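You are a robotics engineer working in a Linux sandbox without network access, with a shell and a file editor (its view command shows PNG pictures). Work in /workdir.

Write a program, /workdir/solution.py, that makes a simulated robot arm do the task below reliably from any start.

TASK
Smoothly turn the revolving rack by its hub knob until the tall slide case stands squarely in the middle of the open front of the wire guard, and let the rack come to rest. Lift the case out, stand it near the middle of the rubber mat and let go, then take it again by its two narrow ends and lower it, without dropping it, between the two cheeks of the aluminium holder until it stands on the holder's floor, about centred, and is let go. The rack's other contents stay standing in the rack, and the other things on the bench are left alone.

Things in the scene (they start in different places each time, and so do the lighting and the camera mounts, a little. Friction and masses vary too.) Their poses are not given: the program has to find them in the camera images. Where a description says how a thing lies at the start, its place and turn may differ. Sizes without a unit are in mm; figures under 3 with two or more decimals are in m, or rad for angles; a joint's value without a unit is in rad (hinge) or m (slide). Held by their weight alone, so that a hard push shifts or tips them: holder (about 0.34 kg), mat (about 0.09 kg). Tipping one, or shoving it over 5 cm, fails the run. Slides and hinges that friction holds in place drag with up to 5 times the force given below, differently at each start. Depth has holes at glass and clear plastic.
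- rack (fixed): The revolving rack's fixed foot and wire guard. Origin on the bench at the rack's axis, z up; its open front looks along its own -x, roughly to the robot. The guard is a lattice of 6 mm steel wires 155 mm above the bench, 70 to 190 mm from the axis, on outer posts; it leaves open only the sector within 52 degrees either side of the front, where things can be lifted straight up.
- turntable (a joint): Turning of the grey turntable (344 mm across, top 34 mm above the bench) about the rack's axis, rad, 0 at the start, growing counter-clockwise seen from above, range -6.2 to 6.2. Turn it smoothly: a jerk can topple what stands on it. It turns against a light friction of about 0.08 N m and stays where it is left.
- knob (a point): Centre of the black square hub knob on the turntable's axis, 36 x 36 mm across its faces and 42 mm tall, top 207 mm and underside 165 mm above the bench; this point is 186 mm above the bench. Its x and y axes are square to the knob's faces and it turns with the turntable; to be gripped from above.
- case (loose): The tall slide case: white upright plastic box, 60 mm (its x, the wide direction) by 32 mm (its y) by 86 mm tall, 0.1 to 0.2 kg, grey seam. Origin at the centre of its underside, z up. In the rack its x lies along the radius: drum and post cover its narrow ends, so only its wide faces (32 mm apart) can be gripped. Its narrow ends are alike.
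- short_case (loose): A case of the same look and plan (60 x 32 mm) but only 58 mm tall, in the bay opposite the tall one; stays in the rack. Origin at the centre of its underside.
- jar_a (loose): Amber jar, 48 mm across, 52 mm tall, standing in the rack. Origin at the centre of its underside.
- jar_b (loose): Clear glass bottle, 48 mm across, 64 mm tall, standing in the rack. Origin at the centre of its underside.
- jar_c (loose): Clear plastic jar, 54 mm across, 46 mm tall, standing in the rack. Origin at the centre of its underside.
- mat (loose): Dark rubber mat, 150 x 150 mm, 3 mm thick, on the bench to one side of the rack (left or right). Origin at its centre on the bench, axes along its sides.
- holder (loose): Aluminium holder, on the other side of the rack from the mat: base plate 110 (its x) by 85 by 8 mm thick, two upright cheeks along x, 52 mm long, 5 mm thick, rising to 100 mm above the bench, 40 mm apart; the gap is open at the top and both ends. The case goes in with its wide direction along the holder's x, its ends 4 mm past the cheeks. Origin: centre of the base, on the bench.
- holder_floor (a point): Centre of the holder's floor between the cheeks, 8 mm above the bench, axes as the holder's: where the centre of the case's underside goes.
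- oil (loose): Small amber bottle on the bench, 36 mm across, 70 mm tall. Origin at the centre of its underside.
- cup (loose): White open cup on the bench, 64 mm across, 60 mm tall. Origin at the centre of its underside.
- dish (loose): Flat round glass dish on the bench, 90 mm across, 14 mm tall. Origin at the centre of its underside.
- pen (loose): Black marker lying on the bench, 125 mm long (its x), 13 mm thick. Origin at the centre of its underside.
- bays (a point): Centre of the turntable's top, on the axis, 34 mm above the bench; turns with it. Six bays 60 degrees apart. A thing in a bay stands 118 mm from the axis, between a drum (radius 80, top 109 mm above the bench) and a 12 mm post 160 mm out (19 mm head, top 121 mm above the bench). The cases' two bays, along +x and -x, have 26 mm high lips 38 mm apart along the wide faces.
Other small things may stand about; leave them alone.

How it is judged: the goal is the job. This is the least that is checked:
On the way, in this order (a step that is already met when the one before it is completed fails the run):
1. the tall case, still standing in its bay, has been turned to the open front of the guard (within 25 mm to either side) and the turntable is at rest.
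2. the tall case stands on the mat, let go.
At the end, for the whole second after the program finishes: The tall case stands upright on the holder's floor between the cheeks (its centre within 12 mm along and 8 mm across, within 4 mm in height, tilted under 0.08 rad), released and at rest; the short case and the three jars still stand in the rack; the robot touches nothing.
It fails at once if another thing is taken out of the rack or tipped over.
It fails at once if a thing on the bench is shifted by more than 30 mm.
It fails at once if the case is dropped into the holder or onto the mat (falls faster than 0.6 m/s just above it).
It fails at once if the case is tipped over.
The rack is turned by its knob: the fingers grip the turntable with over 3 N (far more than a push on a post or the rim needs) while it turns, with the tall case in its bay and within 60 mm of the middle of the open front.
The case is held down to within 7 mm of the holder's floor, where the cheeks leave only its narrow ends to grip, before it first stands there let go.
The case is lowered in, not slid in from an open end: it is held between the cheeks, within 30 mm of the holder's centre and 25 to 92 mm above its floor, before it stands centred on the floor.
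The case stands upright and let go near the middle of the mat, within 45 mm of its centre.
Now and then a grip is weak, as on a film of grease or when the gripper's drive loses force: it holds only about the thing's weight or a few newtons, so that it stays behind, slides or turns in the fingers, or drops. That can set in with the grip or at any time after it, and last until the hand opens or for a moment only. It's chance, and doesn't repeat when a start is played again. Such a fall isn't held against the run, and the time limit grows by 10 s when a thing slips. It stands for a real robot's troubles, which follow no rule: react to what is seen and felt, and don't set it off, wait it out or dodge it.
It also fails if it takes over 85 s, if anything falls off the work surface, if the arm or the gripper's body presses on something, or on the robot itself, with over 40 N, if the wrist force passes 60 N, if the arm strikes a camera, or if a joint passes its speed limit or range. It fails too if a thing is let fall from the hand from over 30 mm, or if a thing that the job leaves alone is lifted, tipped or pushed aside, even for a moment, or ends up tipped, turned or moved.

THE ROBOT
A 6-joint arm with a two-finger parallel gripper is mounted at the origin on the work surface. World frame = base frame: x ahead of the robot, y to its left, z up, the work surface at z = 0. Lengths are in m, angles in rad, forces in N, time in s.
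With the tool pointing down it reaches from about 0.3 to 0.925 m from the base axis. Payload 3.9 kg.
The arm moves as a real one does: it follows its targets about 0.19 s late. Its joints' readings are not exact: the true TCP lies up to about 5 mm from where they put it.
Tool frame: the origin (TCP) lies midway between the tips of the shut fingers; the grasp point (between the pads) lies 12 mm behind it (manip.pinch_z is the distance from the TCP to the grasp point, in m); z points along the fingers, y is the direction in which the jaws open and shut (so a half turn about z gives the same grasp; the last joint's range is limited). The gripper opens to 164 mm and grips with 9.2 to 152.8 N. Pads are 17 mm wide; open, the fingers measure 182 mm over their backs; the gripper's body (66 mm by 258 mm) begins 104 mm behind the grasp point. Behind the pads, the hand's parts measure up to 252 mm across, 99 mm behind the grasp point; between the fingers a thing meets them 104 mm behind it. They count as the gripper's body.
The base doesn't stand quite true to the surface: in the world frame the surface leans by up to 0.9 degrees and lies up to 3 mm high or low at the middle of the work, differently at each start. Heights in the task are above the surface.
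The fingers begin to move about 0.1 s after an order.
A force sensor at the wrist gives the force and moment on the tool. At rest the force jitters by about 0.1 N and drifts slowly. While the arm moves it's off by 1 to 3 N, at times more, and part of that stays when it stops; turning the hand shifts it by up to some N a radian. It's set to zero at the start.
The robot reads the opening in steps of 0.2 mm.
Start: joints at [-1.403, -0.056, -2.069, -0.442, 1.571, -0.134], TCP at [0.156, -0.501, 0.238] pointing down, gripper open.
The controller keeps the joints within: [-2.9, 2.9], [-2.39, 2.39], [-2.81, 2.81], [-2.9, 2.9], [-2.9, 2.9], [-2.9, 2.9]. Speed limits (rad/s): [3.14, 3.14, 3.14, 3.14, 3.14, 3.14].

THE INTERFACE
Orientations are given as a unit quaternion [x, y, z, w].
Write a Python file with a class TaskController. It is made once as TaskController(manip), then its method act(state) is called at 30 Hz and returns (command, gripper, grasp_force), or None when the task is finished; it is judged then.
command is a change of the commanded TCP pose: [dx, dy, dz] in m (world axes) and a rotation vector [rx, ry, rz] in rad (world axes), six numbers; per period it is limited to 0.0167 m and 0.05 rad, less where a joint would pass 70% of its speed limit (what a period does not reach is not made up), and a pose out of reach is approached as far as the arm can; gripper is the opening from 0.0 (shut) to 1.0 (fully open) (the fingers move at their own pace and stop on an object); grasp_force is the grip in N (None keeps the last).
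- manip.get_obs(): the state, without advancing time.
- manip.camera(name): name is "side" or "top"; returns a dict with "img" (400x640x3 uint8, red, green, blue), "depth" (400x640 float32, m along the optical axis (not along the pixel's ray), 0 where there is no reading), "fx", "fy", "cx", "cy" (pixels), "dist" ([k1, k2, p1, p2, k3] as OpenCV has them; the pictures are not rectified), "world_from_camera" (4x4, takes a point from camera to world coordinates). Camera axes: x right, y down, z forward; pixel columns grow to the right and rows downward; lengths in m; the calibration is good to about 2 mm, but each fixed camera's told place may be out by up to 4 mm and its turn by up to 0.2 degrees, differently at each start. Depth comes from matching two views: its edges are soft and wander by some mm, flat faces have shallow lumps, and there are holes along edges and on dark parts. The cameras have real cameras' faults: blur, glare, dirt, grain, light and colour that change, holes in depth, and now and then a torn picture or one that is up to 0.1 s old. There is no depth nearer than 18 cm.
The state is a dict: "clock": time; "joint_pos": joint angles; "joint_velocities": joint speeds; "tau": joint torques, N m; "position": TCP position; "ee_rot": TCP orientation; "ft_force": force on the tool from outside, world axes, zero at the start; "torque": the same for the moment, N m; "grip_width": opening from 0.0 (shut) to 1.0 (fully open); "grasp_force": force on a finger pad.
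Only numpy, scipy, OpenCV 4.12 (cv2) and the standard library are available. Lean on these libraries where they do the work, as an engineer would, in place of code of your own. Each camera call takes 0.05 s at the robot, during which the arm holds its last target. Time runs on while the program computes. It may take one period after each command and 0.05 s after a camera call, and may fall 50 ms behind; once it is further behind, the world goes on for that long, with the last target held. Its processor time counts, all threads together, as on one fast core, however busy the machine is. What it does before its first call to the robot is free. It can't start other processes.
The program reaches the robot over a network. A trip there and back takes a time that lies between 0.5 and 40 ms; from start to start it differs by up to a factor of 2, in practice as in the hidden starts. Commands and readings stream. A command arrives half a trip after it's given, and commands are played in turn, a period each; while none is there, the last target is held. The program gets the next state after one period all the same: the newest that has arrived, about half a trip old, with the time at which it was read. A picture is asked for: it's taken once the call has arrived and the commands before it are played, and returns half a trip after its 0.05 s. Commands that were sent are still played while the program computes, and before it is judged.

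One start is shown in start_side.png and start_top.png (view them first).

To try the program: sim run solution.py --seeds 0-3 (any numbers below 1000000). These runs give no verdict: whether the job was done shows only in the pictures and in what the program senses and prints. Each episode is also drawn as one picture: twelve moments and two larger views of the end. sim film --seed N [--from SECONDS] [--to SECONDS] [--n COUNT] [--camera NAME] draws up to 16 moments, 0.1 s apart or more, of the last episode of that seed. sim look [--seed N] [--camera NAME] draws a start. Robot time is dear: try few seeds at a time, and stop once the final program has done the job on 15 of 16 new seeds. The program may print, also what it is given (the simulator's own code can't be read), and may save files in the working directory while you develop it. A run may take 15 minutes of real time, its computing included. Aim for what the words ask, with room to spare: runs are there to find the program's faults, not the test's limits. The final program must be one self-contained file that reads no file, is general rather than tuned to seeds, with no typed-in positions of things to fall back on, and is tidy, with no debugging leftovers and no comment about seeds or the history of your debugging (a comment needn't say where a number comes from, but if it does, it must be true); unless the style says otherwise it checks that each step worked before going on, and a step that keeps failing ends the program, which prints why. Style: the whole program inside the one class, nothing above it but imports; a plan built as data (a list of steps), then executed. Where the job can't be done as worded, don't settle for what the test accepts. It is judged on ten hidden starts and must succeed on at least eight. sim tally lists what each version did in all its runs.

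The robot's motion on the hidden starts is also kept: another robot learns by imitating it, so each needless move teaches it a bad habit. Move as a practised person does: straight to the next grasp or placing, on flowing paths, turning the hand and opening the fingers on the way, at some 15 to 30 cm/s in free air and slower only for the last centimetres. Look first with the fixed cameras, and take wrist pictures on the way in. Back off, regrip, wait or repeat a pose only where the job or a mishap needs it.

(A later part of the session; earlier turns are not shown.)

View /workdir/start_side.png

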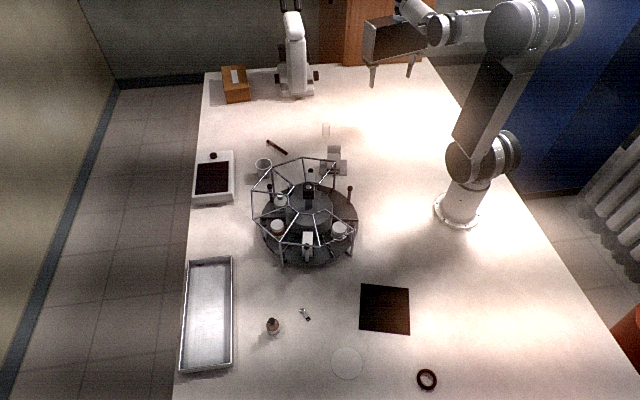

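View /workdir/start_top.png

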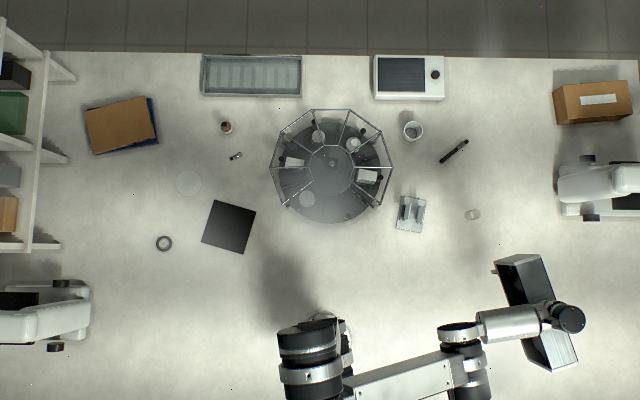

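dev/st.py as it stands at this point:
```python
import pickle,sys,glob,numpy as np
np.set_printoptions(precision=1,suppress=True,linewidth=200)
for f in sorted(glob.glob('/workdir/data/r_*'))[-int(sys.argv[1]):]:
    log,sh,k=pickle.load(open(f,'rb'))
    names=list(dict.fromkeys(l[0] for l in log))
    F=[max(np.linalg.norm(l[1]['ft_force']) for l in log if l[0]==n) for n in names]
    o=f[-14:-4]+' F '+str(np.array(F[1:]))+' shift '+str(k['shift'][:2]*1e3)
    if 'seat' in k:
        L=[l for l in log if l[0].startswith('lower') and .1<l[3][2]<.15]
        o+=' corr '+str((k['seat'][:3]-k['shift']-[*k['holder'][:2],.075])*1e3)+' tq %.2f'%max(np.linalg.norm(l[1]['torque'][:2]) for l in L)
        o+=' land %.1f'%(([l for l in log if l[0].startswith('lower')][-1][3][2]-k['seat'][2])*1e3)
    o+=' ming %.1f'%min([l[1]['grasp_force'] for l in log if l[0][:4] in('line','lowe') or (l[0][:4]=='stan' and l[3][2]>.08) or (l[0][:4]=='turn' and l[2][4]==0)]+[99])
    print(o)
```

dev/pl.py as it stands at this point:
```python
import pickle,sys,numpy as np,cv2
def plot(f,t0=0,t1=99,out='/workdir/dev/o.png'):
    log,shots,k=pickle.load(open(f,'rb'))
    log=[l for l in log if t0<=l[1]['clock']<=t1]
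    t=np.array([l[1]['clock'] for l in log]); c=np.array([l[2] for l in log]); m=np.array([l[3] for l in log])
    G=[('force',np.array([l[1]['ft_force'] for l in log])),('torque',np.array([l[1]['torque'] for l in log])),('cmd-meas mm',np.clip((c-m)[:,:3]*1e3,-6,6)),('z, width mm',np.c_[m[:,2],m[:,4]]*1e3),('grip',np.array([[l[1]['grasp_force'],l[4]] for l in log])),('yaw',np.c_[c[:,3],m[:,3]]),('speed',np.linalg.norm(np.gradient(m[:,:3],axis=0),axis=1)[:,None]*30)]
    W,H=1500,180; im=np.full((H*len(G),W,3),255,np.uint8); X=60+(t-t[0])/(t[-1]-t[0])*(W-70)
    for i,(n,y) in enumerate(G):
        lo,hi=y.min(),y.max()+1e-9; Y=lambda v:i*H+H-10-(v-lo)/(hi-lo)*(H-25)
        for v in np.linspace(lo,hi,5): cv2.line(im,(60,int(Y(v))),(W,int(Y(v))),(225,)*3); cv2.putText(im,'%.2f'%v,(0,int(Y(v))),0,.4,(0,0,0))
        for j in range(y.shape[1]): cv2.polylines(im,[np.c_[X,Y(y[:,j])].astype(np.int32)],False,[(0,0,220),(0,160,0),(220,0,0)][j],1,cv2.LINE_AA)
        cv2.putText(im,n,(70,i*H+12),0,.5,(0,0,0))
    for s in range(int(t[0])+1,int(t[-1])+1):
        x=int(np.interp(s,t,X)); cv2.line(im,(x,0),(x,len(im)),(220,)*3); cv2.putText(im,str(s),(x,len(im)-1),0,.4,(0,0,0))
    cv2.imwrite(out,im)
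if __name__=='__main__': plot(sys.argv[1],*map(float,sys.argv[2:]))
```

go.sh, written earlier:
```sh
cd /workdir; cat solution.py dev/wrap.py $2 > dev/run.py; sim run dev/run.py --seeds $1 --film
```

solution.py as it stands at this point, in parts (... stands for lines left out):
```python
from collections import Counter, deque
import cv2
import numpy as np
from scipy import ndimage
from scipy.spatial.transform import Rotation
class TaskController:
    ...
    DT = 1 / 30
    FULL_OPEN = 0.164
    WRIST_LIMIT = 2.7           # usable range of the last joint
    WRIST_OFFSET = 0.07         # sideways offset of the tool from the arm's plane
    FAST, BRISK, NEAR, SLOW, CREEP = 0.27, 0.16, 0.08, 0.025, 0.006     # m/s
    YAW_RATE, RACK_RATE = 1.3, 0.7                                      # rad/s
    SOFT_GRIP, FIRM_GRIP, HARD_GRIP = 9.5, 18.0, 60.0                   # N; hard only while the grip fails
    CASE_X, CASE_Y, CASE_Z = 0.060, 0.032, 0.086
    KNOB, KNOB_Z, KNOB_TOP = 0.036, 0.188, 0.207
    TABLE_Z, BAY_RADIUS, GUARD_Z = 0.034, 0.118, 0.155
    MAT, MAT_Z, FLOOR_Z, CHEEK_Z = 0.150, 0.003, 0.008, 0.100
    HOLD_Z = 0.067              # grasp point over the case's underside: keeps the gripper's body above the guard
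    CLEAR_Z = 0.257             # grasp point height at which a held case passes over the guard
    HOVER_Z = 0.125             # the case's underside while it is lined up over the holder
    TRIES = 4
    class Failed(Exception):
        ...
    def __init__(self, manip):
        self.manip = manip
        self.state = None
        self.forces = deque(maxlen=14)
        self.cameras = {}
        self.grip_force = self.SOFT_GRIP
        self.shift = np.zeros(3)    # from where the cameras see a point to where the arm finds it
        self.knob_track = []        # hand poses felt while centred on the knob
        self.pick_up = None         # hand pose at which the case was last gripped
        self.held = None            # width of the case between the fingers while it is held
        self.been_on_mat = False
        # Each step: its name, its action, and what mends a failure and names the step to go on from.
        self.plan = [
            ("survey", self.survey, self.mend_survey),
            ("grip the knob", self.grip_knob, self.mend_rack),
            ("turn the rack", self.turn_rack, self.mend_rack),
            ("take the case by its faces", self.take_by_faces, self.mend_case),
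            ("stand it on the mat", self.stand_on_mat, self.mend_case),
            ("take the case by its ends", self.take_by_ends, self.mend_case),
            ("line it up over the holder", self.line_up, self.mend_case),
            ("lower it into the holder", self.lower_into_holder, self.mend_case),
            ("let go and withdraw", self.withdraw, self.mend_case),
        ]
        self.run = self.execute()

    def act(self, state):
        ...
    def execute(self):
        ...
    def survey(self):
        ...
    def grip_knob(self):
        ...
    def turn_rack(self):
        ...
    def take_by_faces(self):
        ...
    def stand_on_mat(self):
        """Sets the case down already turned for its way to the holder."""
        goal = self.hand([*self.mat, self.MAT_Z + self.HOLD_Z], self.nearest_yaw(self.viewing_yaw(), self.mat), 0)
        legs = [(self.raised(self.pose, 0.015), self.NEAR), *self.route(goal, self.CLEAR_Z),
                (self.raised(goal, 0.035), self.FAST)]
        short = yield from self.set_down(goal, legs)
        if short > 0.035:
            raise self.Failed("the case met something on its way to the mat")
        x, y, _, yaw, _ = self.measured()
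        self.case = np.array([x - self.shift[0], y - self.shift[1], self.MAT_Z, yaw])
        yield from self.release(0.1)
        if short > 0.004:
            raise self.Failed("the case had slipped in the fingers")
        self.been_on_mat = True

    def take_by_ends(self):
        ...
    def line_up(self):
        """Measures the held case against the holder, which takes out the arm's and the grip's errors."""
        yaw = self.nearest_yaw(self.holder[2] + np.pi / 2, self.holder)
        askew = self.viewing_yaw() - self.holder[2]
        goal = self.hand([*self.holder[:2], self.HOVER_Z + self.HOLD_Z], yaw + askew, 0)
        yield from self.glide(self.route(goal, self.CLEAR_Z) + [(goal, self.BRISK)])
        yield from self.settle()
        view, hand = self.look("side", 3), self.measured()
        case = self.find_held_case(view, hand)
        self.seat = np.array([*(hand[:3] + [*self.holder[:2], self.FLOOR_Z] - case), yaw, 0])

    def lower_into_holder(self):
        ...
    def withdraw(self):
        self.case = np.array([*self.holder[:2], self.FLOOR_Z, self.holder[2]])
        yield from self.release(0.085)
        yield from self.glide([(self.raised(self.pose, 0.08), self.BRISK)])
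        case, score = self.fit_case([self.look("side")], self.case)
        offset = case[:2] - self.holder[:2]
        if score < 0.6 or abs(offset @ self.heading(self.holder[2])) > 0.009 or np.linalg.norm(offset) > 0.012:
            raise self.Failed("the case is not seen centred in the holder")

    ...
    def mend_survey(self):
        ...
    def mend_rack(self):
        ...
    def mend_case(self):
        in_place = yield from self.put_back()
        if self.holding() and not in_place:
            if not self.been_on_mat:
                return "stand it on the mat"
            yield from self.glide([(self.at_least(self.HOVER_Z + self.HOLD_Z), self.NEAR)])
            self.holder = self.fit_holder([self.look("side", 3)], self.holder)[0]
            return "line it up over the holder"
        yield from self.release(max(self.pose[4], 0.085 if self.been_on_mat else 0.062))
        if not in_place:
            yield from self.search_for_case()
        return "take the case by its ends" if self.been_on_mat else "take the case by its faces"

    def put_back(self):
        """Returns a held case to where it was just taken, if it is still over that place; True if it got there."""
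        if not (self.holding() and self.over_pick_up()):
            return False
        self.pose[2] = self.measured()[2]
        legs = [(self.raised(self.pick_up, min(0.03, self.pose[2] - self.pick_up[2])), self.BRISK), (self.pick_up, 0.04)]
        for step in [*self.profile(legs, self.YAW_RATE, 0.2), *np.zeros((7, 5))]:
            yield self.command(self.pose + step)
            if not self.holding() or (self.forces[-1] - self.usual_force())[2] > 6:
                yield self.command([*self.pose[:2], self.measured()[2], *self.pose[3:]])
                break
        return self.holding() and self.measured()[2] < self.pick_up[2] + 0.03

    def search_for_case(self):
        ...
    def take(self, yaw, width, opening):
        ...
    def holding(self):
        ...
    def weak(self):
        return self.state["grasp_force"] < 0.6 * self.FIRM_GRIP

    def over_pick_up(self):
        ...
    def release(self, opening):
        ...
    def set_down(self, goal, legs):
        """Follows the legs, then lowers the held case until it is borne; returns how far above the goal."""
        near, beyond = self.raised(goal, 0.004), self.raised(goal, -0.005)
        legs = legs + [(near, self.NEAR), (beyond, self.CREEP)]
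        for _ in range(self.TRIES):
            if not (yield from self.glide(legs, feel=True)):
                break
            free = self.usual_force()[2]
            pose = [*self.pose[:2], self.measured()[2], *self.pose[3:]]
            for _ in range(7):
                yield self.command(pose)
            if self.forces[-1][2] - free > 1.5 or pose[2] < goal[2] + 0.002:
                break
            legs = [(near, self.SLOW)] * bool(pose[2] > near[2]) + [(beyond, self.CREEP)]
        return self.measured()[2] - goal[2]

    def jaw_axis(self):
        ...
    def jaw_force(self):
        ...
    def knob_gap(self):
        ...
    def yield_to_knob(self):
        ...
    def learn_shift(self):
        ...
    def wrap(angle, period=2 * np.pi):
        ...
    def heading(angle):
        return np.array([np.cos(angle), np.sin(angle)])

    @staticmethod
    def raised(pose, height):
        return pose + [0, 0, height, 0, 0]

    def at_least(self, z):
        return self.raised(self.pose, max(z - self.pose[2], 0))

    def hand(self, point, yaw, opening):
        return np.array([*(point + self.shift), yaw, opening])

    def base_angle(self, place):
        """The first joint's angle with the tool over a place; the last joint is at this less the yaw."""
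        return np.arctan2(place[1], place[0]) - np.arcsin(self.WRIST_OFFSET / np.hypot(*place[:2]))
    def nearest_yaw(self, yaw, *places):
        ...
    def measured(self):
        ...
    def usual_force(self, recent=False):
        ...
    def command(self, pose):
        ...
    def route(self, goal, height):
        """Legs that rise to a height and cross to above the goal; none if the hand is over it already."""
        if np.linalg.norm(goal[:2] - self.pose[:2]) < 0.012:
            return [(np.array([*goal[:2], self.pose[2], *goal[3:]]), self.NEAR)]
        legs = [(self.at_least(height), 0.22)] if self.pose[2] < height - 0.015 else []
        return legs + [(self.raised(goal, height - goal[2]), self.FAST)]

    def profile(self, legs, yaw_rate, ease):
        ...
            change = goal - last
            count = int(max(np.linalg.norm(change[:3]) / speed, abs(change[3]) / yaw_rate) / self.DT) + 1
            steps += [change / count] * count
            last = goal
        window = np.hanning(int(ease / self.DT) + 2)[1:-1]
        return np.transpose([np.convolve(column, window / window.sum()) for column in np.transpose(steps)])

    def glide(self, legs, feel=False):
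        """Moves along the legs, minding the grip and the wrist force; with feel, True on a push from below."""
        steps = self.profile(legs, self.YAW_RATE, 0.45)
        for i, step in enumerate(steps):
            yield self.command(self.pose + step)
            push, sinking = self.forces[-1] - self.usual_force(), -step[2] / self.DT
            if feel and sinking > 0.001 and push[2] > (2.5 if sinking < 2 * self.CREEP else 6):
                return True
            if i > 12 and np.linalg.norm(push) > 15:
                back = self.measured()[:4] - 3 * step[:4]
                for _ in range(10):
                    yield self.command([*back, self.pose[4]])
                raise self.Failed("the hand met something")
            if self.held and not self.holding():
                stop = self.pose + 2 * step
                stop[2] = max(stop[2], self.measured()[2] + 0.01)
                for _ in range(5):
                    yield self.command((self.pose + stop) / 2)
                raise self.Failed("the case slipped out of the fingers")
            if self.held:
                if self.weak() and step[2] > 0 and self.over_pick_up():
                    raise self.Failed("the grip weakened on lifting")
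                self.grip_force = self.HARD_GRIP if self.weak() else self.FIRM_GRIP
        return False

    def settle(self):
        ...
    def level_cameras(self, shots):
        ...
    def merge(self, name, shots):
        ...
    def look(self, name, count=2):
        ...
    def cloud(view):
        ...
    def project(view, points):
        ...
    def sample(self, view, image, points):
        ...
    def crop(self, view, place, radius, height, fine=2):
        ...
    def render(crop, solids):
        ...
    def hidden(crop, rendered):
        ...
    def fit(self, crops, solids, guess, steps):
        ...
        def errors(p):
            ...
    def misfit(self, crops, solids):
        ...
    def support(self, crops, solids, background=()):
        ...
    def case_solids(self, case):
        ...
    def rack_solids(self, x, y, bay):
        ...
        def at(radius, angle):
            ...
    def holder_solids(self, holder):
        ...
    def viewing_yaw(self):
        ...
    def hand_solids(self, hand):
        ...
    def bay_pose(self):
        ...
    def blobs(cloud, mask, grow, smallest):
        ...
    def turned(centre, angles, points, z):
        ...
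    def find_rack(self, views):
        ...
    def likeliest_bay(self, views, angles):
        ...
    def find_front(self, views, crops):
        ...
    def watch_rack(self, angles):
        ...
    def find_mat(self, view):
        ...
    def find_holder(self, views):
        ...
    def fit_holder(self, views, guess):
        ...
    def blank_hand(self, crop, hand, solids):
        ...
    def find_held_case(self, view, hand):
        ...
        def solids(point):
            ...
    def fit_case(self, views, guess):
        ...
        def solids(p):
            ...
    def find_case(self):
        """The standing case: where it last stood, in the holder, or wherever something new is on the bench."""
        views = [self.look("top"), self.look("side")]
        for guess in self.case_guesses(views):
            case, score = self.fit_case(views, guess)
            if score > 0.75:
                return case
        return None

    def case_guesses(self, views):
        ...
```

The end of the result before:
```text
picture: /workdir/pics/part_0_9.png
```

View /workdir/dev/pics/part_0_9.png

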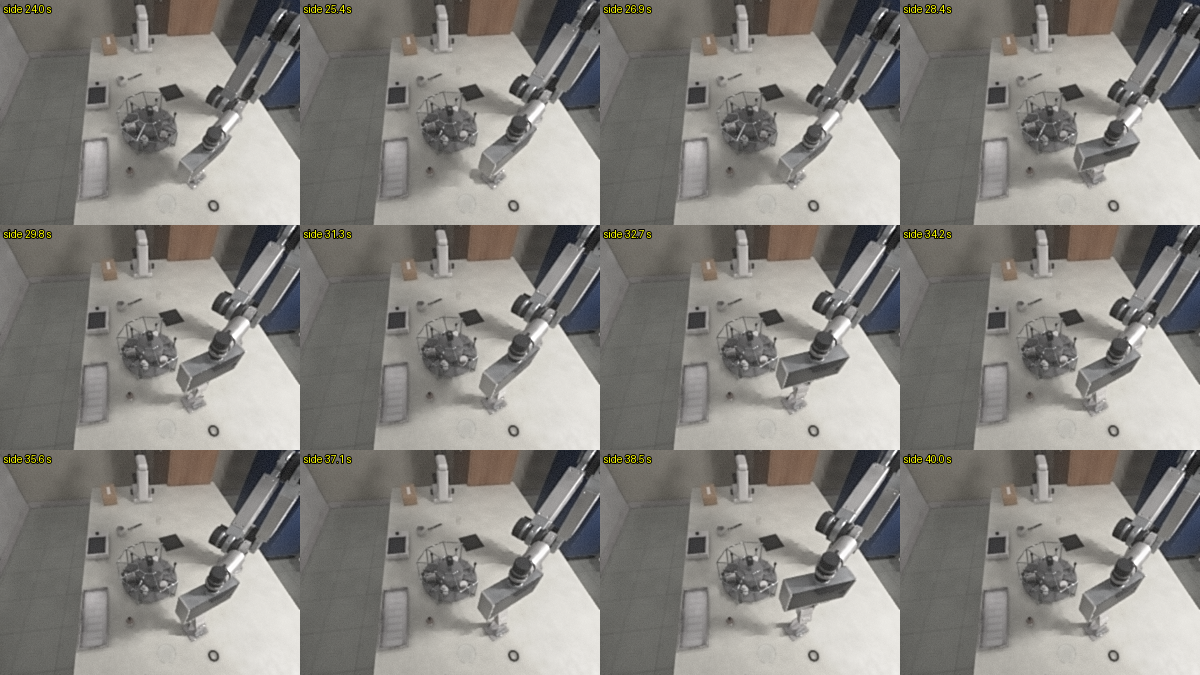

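```bash
cd /workdir; python3 - <<'E'
s=open('solution.py').read()
def R(a,b):
    global s
    assert s.count(a)==1,a
    s=s.replace(a,b)
R('''        """Legs that rise to a height and cross to above the goal; none if the hand is over it already."""
        if np.linalg.norm(goal[:2] - self.pose[:2]) < 0.012:
            return [(np.array([*goal[:2], self.pose[2], *goal[3:]]), self.NEAR)]
        legs = [(self.at_least(height), 0.22)] if self.pose[2] < height - 0.015 else []
        return legs + [(self.raised(goal, height - goal[2]), self.FAST)]
''','''        """Legs that rise to a height and cross to above the goal; no higher than need be if over it already."""
        if np.linalg.norm(goal[:2] - self.pose[:2]) < 0.012:
            height = max(self.pose[2], goal[2])
        legs = [(self.raised(self.pose, height - self.pose[2]), 0.22)] if self.pose[2] < height - 0.015 else []
        return legs + [(self.raised(goal, height - goal[2]), self.FAST)]
''')
R('''    def at_least(self, z):
        return self.raised(self.pose, max(z - self.pose[2], 0))

''','')
R('''    def glide(self, legs, feel=False):
        """Moves along the legs, minding the grip and the wrist force; with feel, True on a push from below."""''','''    def glide(self, legs, feel_below=0.0):
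        """Moves along the legs, minding grip and wrist force; True if pushed up on the way down below a height."""''')
R('''            push, sinking = self.forces[-1] - self.usual_force(), -step[2] / self.DT
            if feel and sinking > 0.001 and push[2] > (2.5 if sinking < 2 * self.CREEP else 6):
                return True
''','''            push, creeping = self.forces[-1] - self.usual_force(), np.linalg.norm(step[:3]) < 2 * self.CREEP * self.DT
            if self.pose[2] < feel_below and step[2] < -1e-5 and push[2] > (2.5 if creeping else 6):
                return True
''')
R("self.glide(legs, feel=True)","self.glide(legs, feel_below=goal[2] + 0.11)")
R("< 0.6 * self.FIRM_GRIP","< 0.85 * self.FIRM_GRIP")
R('''            if not self.holding() or (self.forces[-1] - self.usual_force())[2] > 6:
''','''            borne = self.measured()[2] < self.pick_up[2] + 0.03 and (self.forces[-1] - self.usual_force())[2] > 8
            if borne or not self.holding():
''')
R('''        goal = self.hand([*self.mat, self.MAT_Z + self.HOLD_Z], self.nearest_yaw(self.viewing_yaw(), self.mat), 0)
''','''        crosswise = np.pi / 2 * (self.held == self.CASE_X)
        yaw = self.nearest_yaw(self.viewing_yaw() + crosswise, self.mat)
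        goal = self.hand([*self.mat, self.MAT_Z + self.HOLD_Z], yaw, 0)
''')
R("self.MAT_Z, yaw])\n        yield from self.release(0.1)","self.MAT_Z, yaw - crosswise])\n        yield from self.release(0.1)")
R('''        yaw = self.nearest_yaw(self.holder[2] + np.pi / 2, self.holder)
        askew = self.viewing_yaw() - self.holder[2]
        goal = self.hand([*self.holder[:2], self.HOVER_Z + self.HOLD_Z], yaw + askew, 0)
''','''        askew = self.viewing_yaw() - self.holder[2]
        yaw = self.nearest_yaw(self.holder[2] + np.pi / 2, self.holder) + askew
        goal = self.hand([*self.holder[:2], self.HOVER_Z + self.HOLD_Z], yaw, 0)
''')
R('''        case = self.find_held_case(view, hand)
        self.seat = np.array([*(hand[:3] + [*self.holder[:2], self.FLOOR_Z] - case), yaw, 0])
''','''        if self.misses:
            self.holder = self.fit_holder([view, self.look("top")], self.holder)[0]
        case = self.find_held_case(view, hand)
        aim = self.holder[:2] + self.NUDGES[self.misses % len(self.NUDGES)] * self.heading(self.holder[2] + np.pi / 2)
        yaw = self.nearest_yaw(self.holder[2] + np.pi / 2)
        self.seat = np.array([*(hand[:3] + [*aim, self.FLOOR_Z] - case), yaw, 0])
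''')
R('''        yield from self.glide([(self.raised(self.pose, 0.08), self.BRISK)])
        case, score = self.fit_case([self.look("side")], self.case)
        offset = case[:2] - self.holder[:2]
        if score < 0.6 or abs(offset @ self.heading(self.holder[2])) > 0.009 or np.linalg.norm(offset) > 0.012:
            raise self.Failed("the case is not seen centred in the holder")
''','''        away = self.pose + [0, 0, 0.12, self.viewing_yaw() - self.holder[2], 0]
        yield from self.glide([(self.raised(self.pose, 0.06), self.BRISK), (away, self.BRISK)])
        yield from self.search_for_case()
        offset = self.case[:2] - self.holder[:2]
        if abs(offset @ self.heading(self.holder[2])) > 0.009 or np.linalg.norm(offset) > 0.015:
            raise self.Failed("the case does not stand centred in the holder")
''')
R('''            if not self.been_on_mat:
                return "stand it on the mat"
            yield from self.glide([(self.at_least(self.HOVER_Z + self.HOLD_Z), self.NEAR)])
            self.holder = self.fit_holder([self.look("side", 3)], self.holder)[0]
            return "line it up over the holder"
''','''            self.misses += self.been_on_mat
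            # A case that misses the holder twice may hang askew; standing it on the mat sets it straight.
            return "line it up over the holder" if self.misses % 2 else "stand it on the mat"
''')
R('''        self.been_on_mat = False
''','''        self.been_on_mat = False
        self.misses = 0             # failed tries at the holder
''')
R('''    TRIES = 4
''','''    NUDGES = (0, 0.002, -0.002)     # shift across the holder at each try
    TRIES = 4
''')
R("if score > 0.75:","if score > 0.65:")
open('solution.py','w').write(s)
E
cat > dev/inj1.py <<'E'
W=TaskController
class TaskController(W):
    "first aim 6 mm off; knob grip let go for a moment"
    def line_up(s):
        yield from W.line_up(s)
        print('seat corr',np.round((s.seat[:3]-s.shift-[*s.holder[:2],.075])*1e3,1),s.holder.round(4))
        if not s.misses: s.seat[:2]+=.006*s.heading(s.holder[2]+np.pi/2)
    def act(s,st):
        o=W.act(s,st)
        if o and s.step=='turn the rack':
            s.n=getattr(s,'n',0)+1
            if 40<s.n<60: o=(o[0],.046/.164,o[2])
        return o
E
bash dev/go.sh 9,22 dev/inj1.py | grep -v drawn; python3 dev/st.py 2; python3 dev/pl.py $(ls data/r_*|tail -1)
```

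View /workdir/dev/o.png

```text
seed 9: ran (36.68 s, 0.37 s of it while the program computed)
  peaks (forces smoothed over 0.04 s; joint_speed as a share of its limit): {'wrist_N': 24.86, 'joint_speed': 0.4}
  printed:
    'turn the rack' failed at 6.9 s: the grip on the knob gave way
    'stand it on the mat' failed at 12.9 s: the grip weakened on lifting
    'stand it on the mat' failed at 14.7 s: the grip weakened on lifting
    seat corr [-1.2  2.5 -1.1] [0.3663 0.385  0.5464]
    'lower it into the holder' failed at 29.0 s: the case caught on a cheek
    seat corr [-1.5  4.2 -0.5] [0.3665 0.3853 0.5693]
    Done: the case stands in the holder.
    /workdir/data/r_8863871335.pkl survey@0.0 grip the @0.7 turn the @5.0 grip the @7.2 turn the @8.6 take the @10.7 stand it @12.7 take the @13.6 stand it @14.5 take the @15.4 stand it @16.3 take the @20.9 line it u@23.2 lower it @27.5 line it u@29.0 lower it @30.1 let go an@33.4
seed 22: ran (32.32 s, 0.37 s of it while the program computed)
  peaks (forces smoothed over 0.04 s; joint_speed as a share of its limit): {'wrist_N': 23.97, 'joint_speed': 0.4}
  printed:
    'turn the rack' failed at 6.8 s: the grip on the knob gave way
    seat corr [-0.3  1.8 -0.4] [ 0.4512  0.2981 -0.499 ]
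    'lower it into the holder' failed at 25.3 s: the case caught on a cheek
    seat corr [ 1.   3.7 -1.6] [ 0.4515  0.2982 -0.501 ]
    Done: the case stands in the holder.
    /workdir/data/r_8861098467.pkl survey@0.0 grip the @0.7 turn the @4.8 grip the @7.1 turn the @8.6 take the @10.9 stand it @12.9 take the @17.2 line it u@19.5 lower it @23.7 line it u@25.3 lower it @25.9 let go an@29.2
2 run
8861098467 F [26.9 22.9  2.7 12.5  5.8  7.6 28.3  5.1] shift [3.6 0.2] corr [ 1.   3.7 -1.6] tq 0.05 land 0.8 ming 0.0
8863871335 F [26.  23.4  3.2 16.6  1.7  6.6 19.7  3.7] shift [-1.5 -2.7] corr [-1.5  4.2 -0.5] tq 0.06 land -0.1 ming 0.0
```

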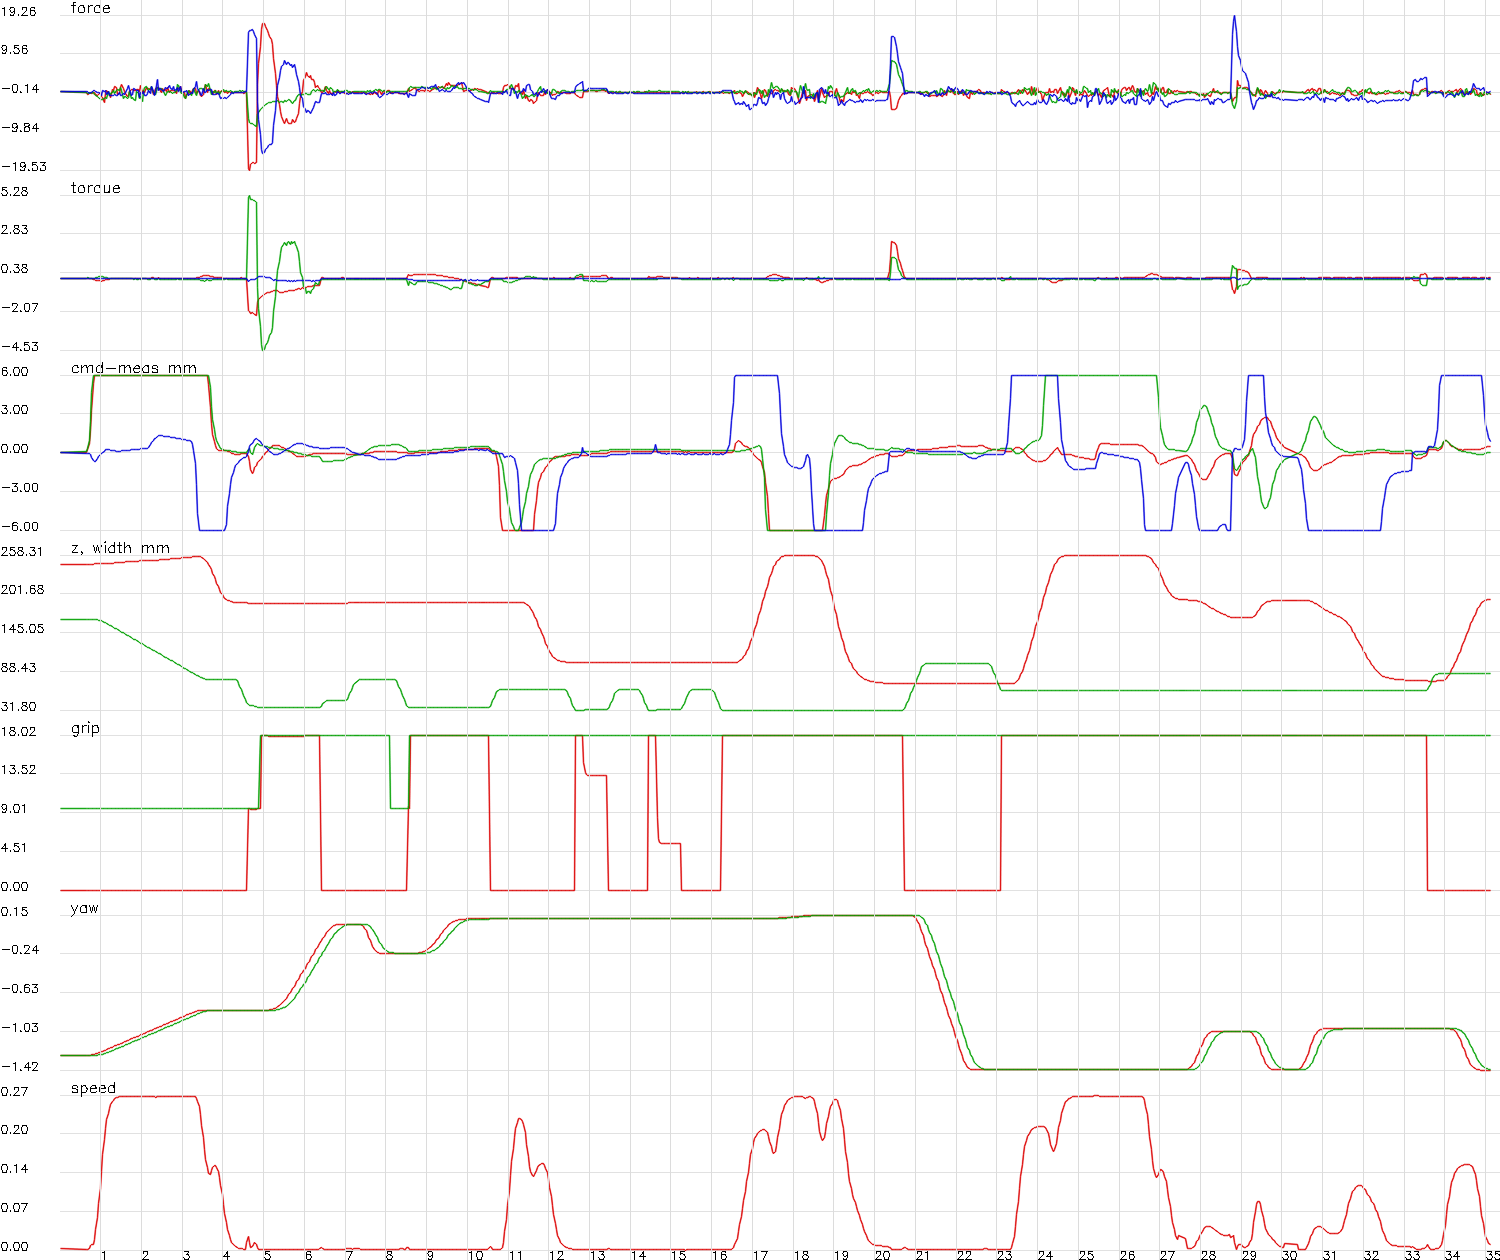

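```bash
cd /workdir; python3 - <<'E'
import pickle,numpy as np
np.set_printoptions(precision=2,suppress=True,linewidth=200)
for f in ('8721276533','8863871335'):
  log,shots,k=pickle.load(open('data/r_%s.pkl'%f,'rb'))
  i=[j for j,l in enumerate(log) if l[1]['grasp_force']>3][0]; y=log[i][2][3]; J=np.array([-np.sin(y),np.cos(y),0]); p0=log[i-2][3][:3]
  for n,st,c,m,g in log[i-1:i+30]:
    print('%.2f cmd %.2f meas %.2f halfgap %.2f F %.1f Fz %.1f g %.0f'%(st['clock'],(c[:3]-p0)@J*1e3,(m[:3]-p0)@J*1e3,(m[4]-.036)*500,st['ft_force']@J,st['ft_force'][2],st['grasp_force']))
E
cat > dev/inj2.py <<'E'
W=TaskController
class TaskController(W):
    "drops: low over the mat, then inside the holder"
    def act(s,st):
        o=W.act(s,st)
        if o and s.held:
            z=s.measured()[2]; d=s.__dict__.setdefault('dr',{})
            if s.step=='stand it on the mat' and z<.085: d.setdefault('a',st['clock'])
            if s.step.startswith('lower') and z<.09: d.setdefault('b',st['clock'])
            if any(st['clock']-t<.4 for t in d.values()): o=(o[0],(s.held+.014)/.164,o[2])
        return o
E
cat > dev/inj3.py <<'E'
W=TaskController
class TaskController(W):
    "drop from carrying height just after leaving the mat"
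    def act(s,st):
        o=W.act(s,st)
        if o and s.held:
            z=s.measured()[2]; d=s.__dict__.setdefault('dr',{})
            if s.step=='stand it on the mat' and z<.23 and np.linalg.norm(s.pose[:2]-s.mat)<.02: d.setdefault('a',st['clock'])
            if any(st['clock']-t<.4 for t in d.values()): o=(o[0],(s.held+.014)/.164,o[2])
        return o
E
bash dev/go.sh 13 dev/inj2.py;  bash dev/go.sh 16,17 dev/inj3.py
```

```text
4.56 cmd 0.18 meas 0.01 halfgap 3.38 F 0.2 Fz -0.0 g 0
4.59 cmd 0.98 meas 0.12 halfgap 1.14 F 21.8 Fz 11.2 g 11
4.62 cmd 1.28 meas 0.36 halfgap 0.92 F 19.2 Fz 16.2 g 10
4.66 cmd 1.35 meas 0.43 halfgap 0.92 F 18.8 Fz 16.9 g 9
4.69 cmd 1.35 meas 0.56 halfgap 0.70 F 18.8 Fz 16.8 g 9
4.72 cmd 1.35 meas 0.74 halfgap 0.59 F 18.9 Fz 16.9 g 9
4.76 cmd 1.50 meas 0.96 halfgap 0.36 F 19.2 Fz 16.4 g 9
4.79 cmd 1.66 meas 1.19 halfgap 0.14 F 19.2 Fz 15.6 g 9
4.83 cmd 1.74 meas 1.35 halfgap 0.03 F 10.9 Fz 7.3 g 9
4.86 cmd 1.78 meas 1.38 halfgap 0.03 F 4.6 Fz 1.5 g 9
4.89 cmd 1.77 meas 1.40 halfgap 0.03 F -0.3 Fz -3.3 g 9
4.92 cmd 1.73 meas 1.42 halfgap 0.03 F -5.1 Fz -8.2 g 9
4.96 cmd 1.65 meas 1.44 halfgap 0.03 F -10.3 Fz -13.5 g 18
4.99 cmd 1.54 meas 1.45 halfgap 0.03 F -13.1 Fz -16.0 g 18
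5.03 cmd 1.43 meas 1.45 halfgap 0.03 F -13.6 Fz -16.3 g 18
5.06 cmd 1.32 meas 1.45 halfgap 0.03 F -13.6 Fz -16.2 g 18
5.09 cmd 1.21 meas 1.45 halfgap 0.03 F -13.7 Fz -16.2 g 18
5.12 cmd 1.10 meas 1.45 halfgap 0.03 F -13.7 Fz -16.1 g 18
5.16 cmd 0.99 meas 1.45 halfgap 0.03 F -13.6 Fz -16.2 g 18
5.19 cmd 0.87 meas 1.45 halfgap 0.03 F -13.7 Fz -16.2 g 18
5.22 cmd 0.77 meas 1.45 halfgap 0.03 F -12.3 Fz -13.8 g 18
5.26 cmd 0.71 meas 1.43 halfgap 0.03 F -7.8 Fz -9.2 g 18
5.29 cmd 0.68 meas 1.40 halfgap -0.09 F -3.3 Fz -4.3 g 18
5.33 cmd 0.69 meas 1.39 halfgap -0.09 F 1.2 Fz 0.3 g 18
5.36 cmd 0.73 meas 1.37 halfgap -0.09 F 5.0 Fz 3.8 g 18
5.39 cmd 0.79 meas 1.36 halfgap -0.09 F 8.2 Fz 6.7 g 18
5.42 cmd 0.87 meas 1.35 halfgap -0.09 F 10.5 Fz 8.7 g 18
5.46 cmd 0.96 meas 1.35 halfgap -0.09 F 11.1 Fz 9.2 g 18
5.49 cmd 1.05 meas 1.34 halfgap -0.09 F 11.1 Fz 9.1 g 18
5.53 cmd 1.14 meas 1.34 halfgap -0.09 F 11.3 Fz 9.1 g 18
5.56 cmd 1.23 meas 1.34 halfgap -0.09 F 11.2 Fz 9.1 g 18
4.58 cmd -0.07 meas -0.00 halfgap 3.38 F -0.1 Fz -0.0 g 0
4.62 cmd -0.87 meas -0.80 halfgap 2.04 F -18.4 Fz 14.8 g 9
4.65 cmd -1.67 meas -1.40 halfgap 1.48 F -19.4 Fz 15.5 g 10
4.68 cmd -2.47 meas -1.52 halfgap 1.37 F -18.7 Fz 15.4 g 9
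4.72 cmd -2.89 meas -1.63 halfgap 1.26 F -18.3 Fz 15.7 g 9
4.75 cmd -2.92 meas -1.88 halfgap 1.03 F -18.5 Fz 15.1 g 9
4.78 cmd -2.92 meas -2.30 halfgap 0.59 F -18.8 Fz 14.3 g 9
4.82 cmd -3.06 meas -2.79 halfgap 0.14 F -18.6 Fz 13.4 g 9
4.85 cmd -3.09 meas -2.98 halfgap 0.03 F -2.4 Fz -2.4 g 9
4.88 cmd -3.07 meas -3.00 halfgap 0.03 F 1.7 Fz -6.8 g 9
4.92 cmd -3.03 meas -3.01 halfgap 0.03 F 5.2 Fz -10.6 g 9
4.95 cmd -2.97 meas -3.03 halfgap 0.03 F 8.4 Fz -14.5 g 18
4.98 cmd -2.89 meas -3.04 halfgap 0.03 F 9.8 Fz -15.5 g 18
5.02 cmd -2.81 meas -3.04 halfgap 0.03 F 10.0 Fz -15.2 g 18
5.05 cmd -2.73 meas -3.04 halfgap 0.03 F 9.6 Fz -14.3 g 18
5.08 cmd -2.66 meas -3.04 halfgap 0.03 F 9.2 Fz -13.8 g 18
5.12 cmd -2.59 meas -3.04 halfgap 0.03 F 8.7 Fz -13.4 g 18
5.15 cmd -2.53 meas -3.03 halfgap 0.03 F 8.2 Fz -13.3 g 18
5.18 cmd -2.47 meas -3.03 halfgap 0.03 F 7.7 Fz -13.2 g 18
5.22 cmd -2.41 meas -3.03 halfgap 0.03 F 7.0 Fz -12.6 g 18
5.25 cmd -2.38 meas -3.02 halfgap 0.03 F 4.4 Fz -8.4 g 18
5.28 cmd -2.36 meas -3.01 halfgap 0.03 F 1.8 Fz -4.6 g 18
5.32 cmd -2.37 meas -3.00 halfgap 0.03 F -0.6 Fz -1.2 g 18
5.35 cmd -2.39 meas -2.99 halfgap 0.03 F -2.4 Fz 1.6 g 18
5.38 cmd -2.42 meas -2.98 halfgap 0.03 F -4.1 Fz 3.6 g 18
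5.42 cmd -2.46 meas -2.98 halfgap 0.03 F -5.1 Fz 5.4 g 18
5.45 cmd -2.51 meas -2.97 halfgap 0.03 F -6.1 Fz 6.5 g 18
5.48 cmd -2.57 meas -2.97 halfgap 0.03 F -7.1 Fz 6.9 g 18
5.52 cmd -2.63 meas -2.97 halfgap 0.03 F -7.2 Fz 7.8 g 18
5.55 cmd -2.69 meas -2.98 halfgap 0.03 F -6.5 Fz 6.8 g 18
5.58 cmd -2.75 meas -2.97 halfgap 0.03 F -6.9 Fz 7.4 g 18
seed 13: ran (38.2 s, 0.81 s of it while the program computed)
  peaks (forces smoothed over 0.04 s; joint_speed as a share of its limit): {'wrist_N': 10.23, 'joint_speed': 0.41}
  printed:
    'stand it on the mat' failed at 13.4 s: the case slipped out of the fingers
    'take the case by its ends' failed at 16.9 s: the fingers shut to 48 mm with 15 N
    'lower it into the holder' failed at 29.1 s: the case slipped out of the fingers
    Done: the case stands in the holder.
    /workdir/data/r_8919097970.pkl survey@0.0 grip the @0.6 turn the @4.7 take the @7.5 stand it @9.6 take the @13.7 line it u@22.4 lower it @26.6 take the @29.3 line it u@30.8 lower it @31.9 let go an@35.1
seed 13 drawn, picture: /workdir/pics/film_36_13.png
1 run
seed 16: ran (19.37 s, 0.71 s of it while the program computed)
  peaks (forces smoothed over 0.04 s; joint_speed as a share of its limit): {'wrist_N': 23.64, 'joint_speed': 0.31}
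  printed:
    'stand it on the mat' failed at 14.7 s: the case slipped out of the fingers
    Giving up: the case is not seen standing anywhere
    /workdir/data/r_8932911101.pkl survey@0.0 grip the @0.7 turn the @5.2 take the @9.8 stand it @11.9
seed 17: ran (17.74 s, 0.73 s of it while the program computed)
  peaks (forces smoothed over 0.04 s; joint_speed as a share of its limit): {'wrist_N': 21.55, 'joint_speed': 0.26}
  printed:
    'stand it on the mat' failed at 13.1 s: the case slipped out of the fingers
    Giving up: the case is not seen standing anywhere
    /workdir/data/r_8932786818.pkl survey@0.0 grip the @0.7 turn the @4.7 take the @8.3 stand it @10.4
seed 16 drawn, picture: /workdir/pics/film_38_16.png
seed 17 drawn, picture: /workdir/pics/film_38_17.png
2 run
```

View /workdir/pics/film_38_16.png

View /workdir/pics/film_38_17.png

```bash
cd /workdir/dev; python3 pl.py ../data/r_8919097970.pkl 12 23; cd ..; sim film --seed 13 --from 13 --to 22 --n 12
```

View /workdir/dev/o.png

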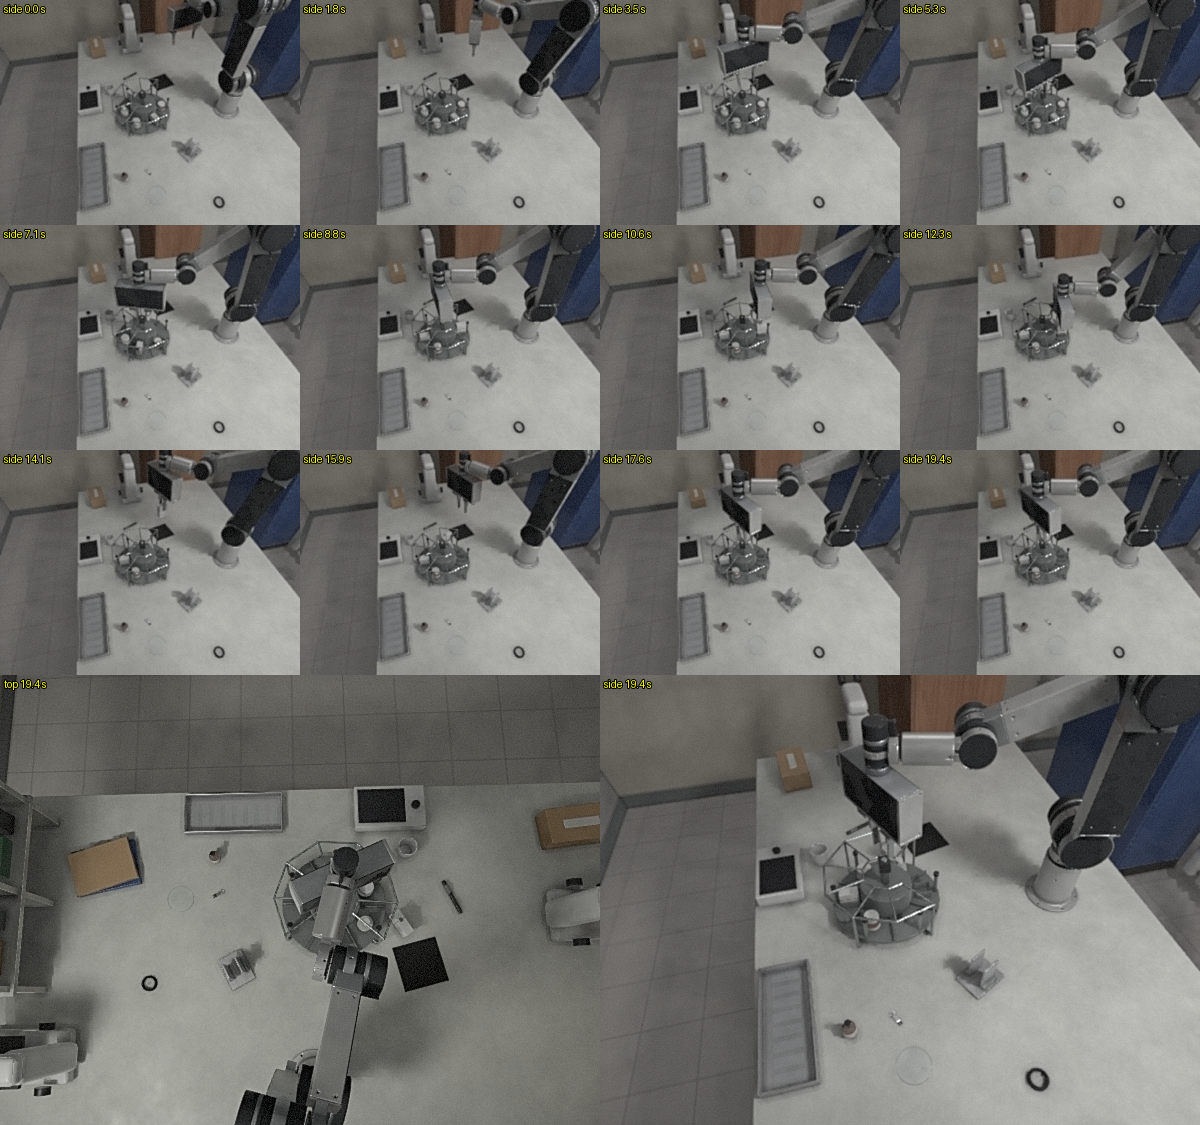

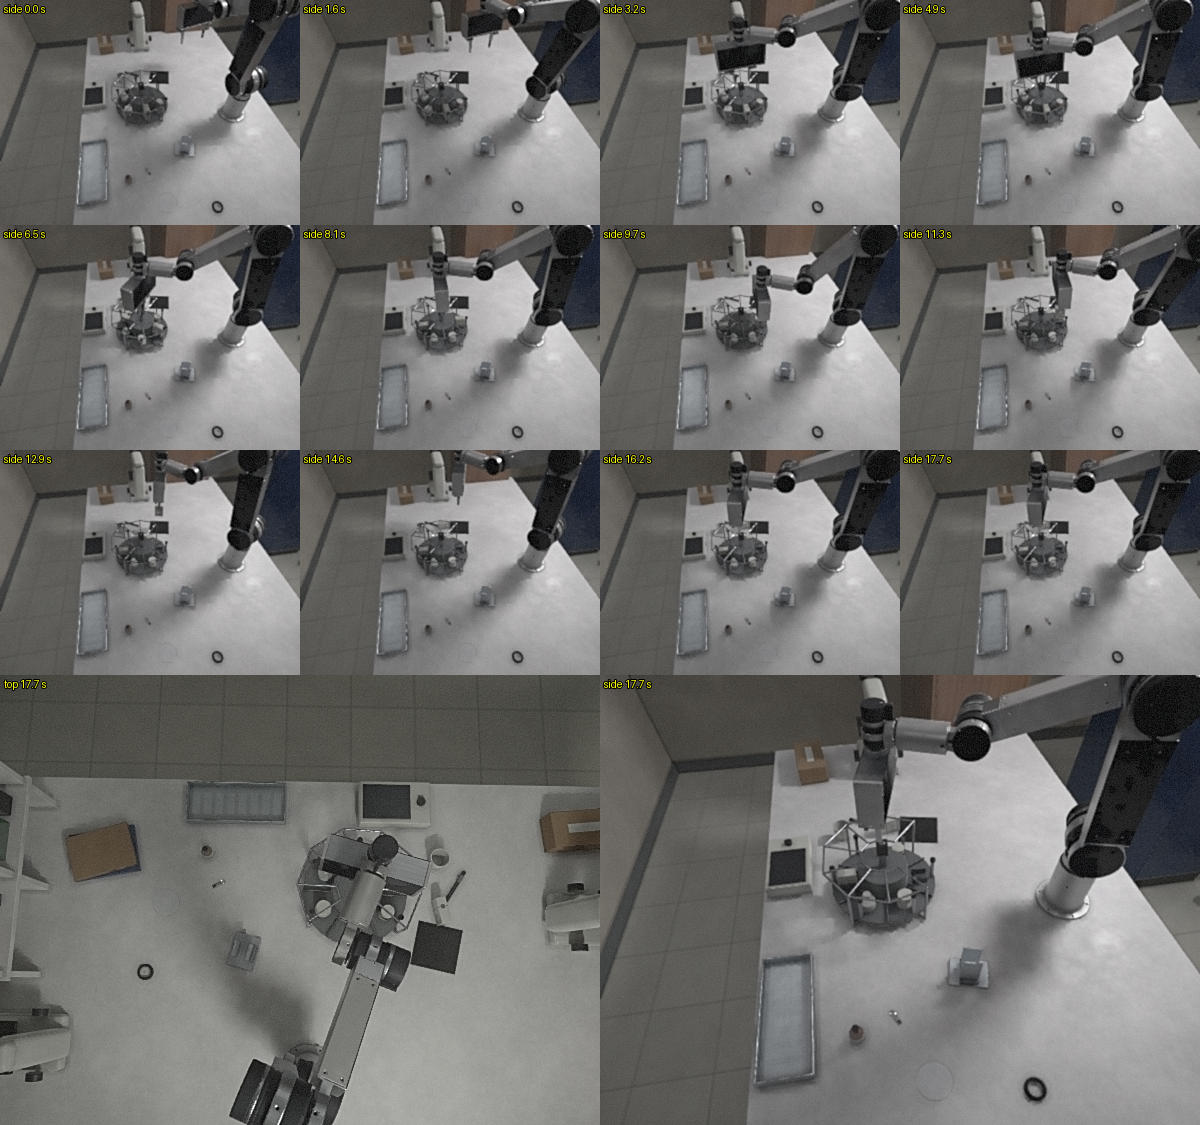

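```text
picture: /workdir/pics/part_1_13.png
```

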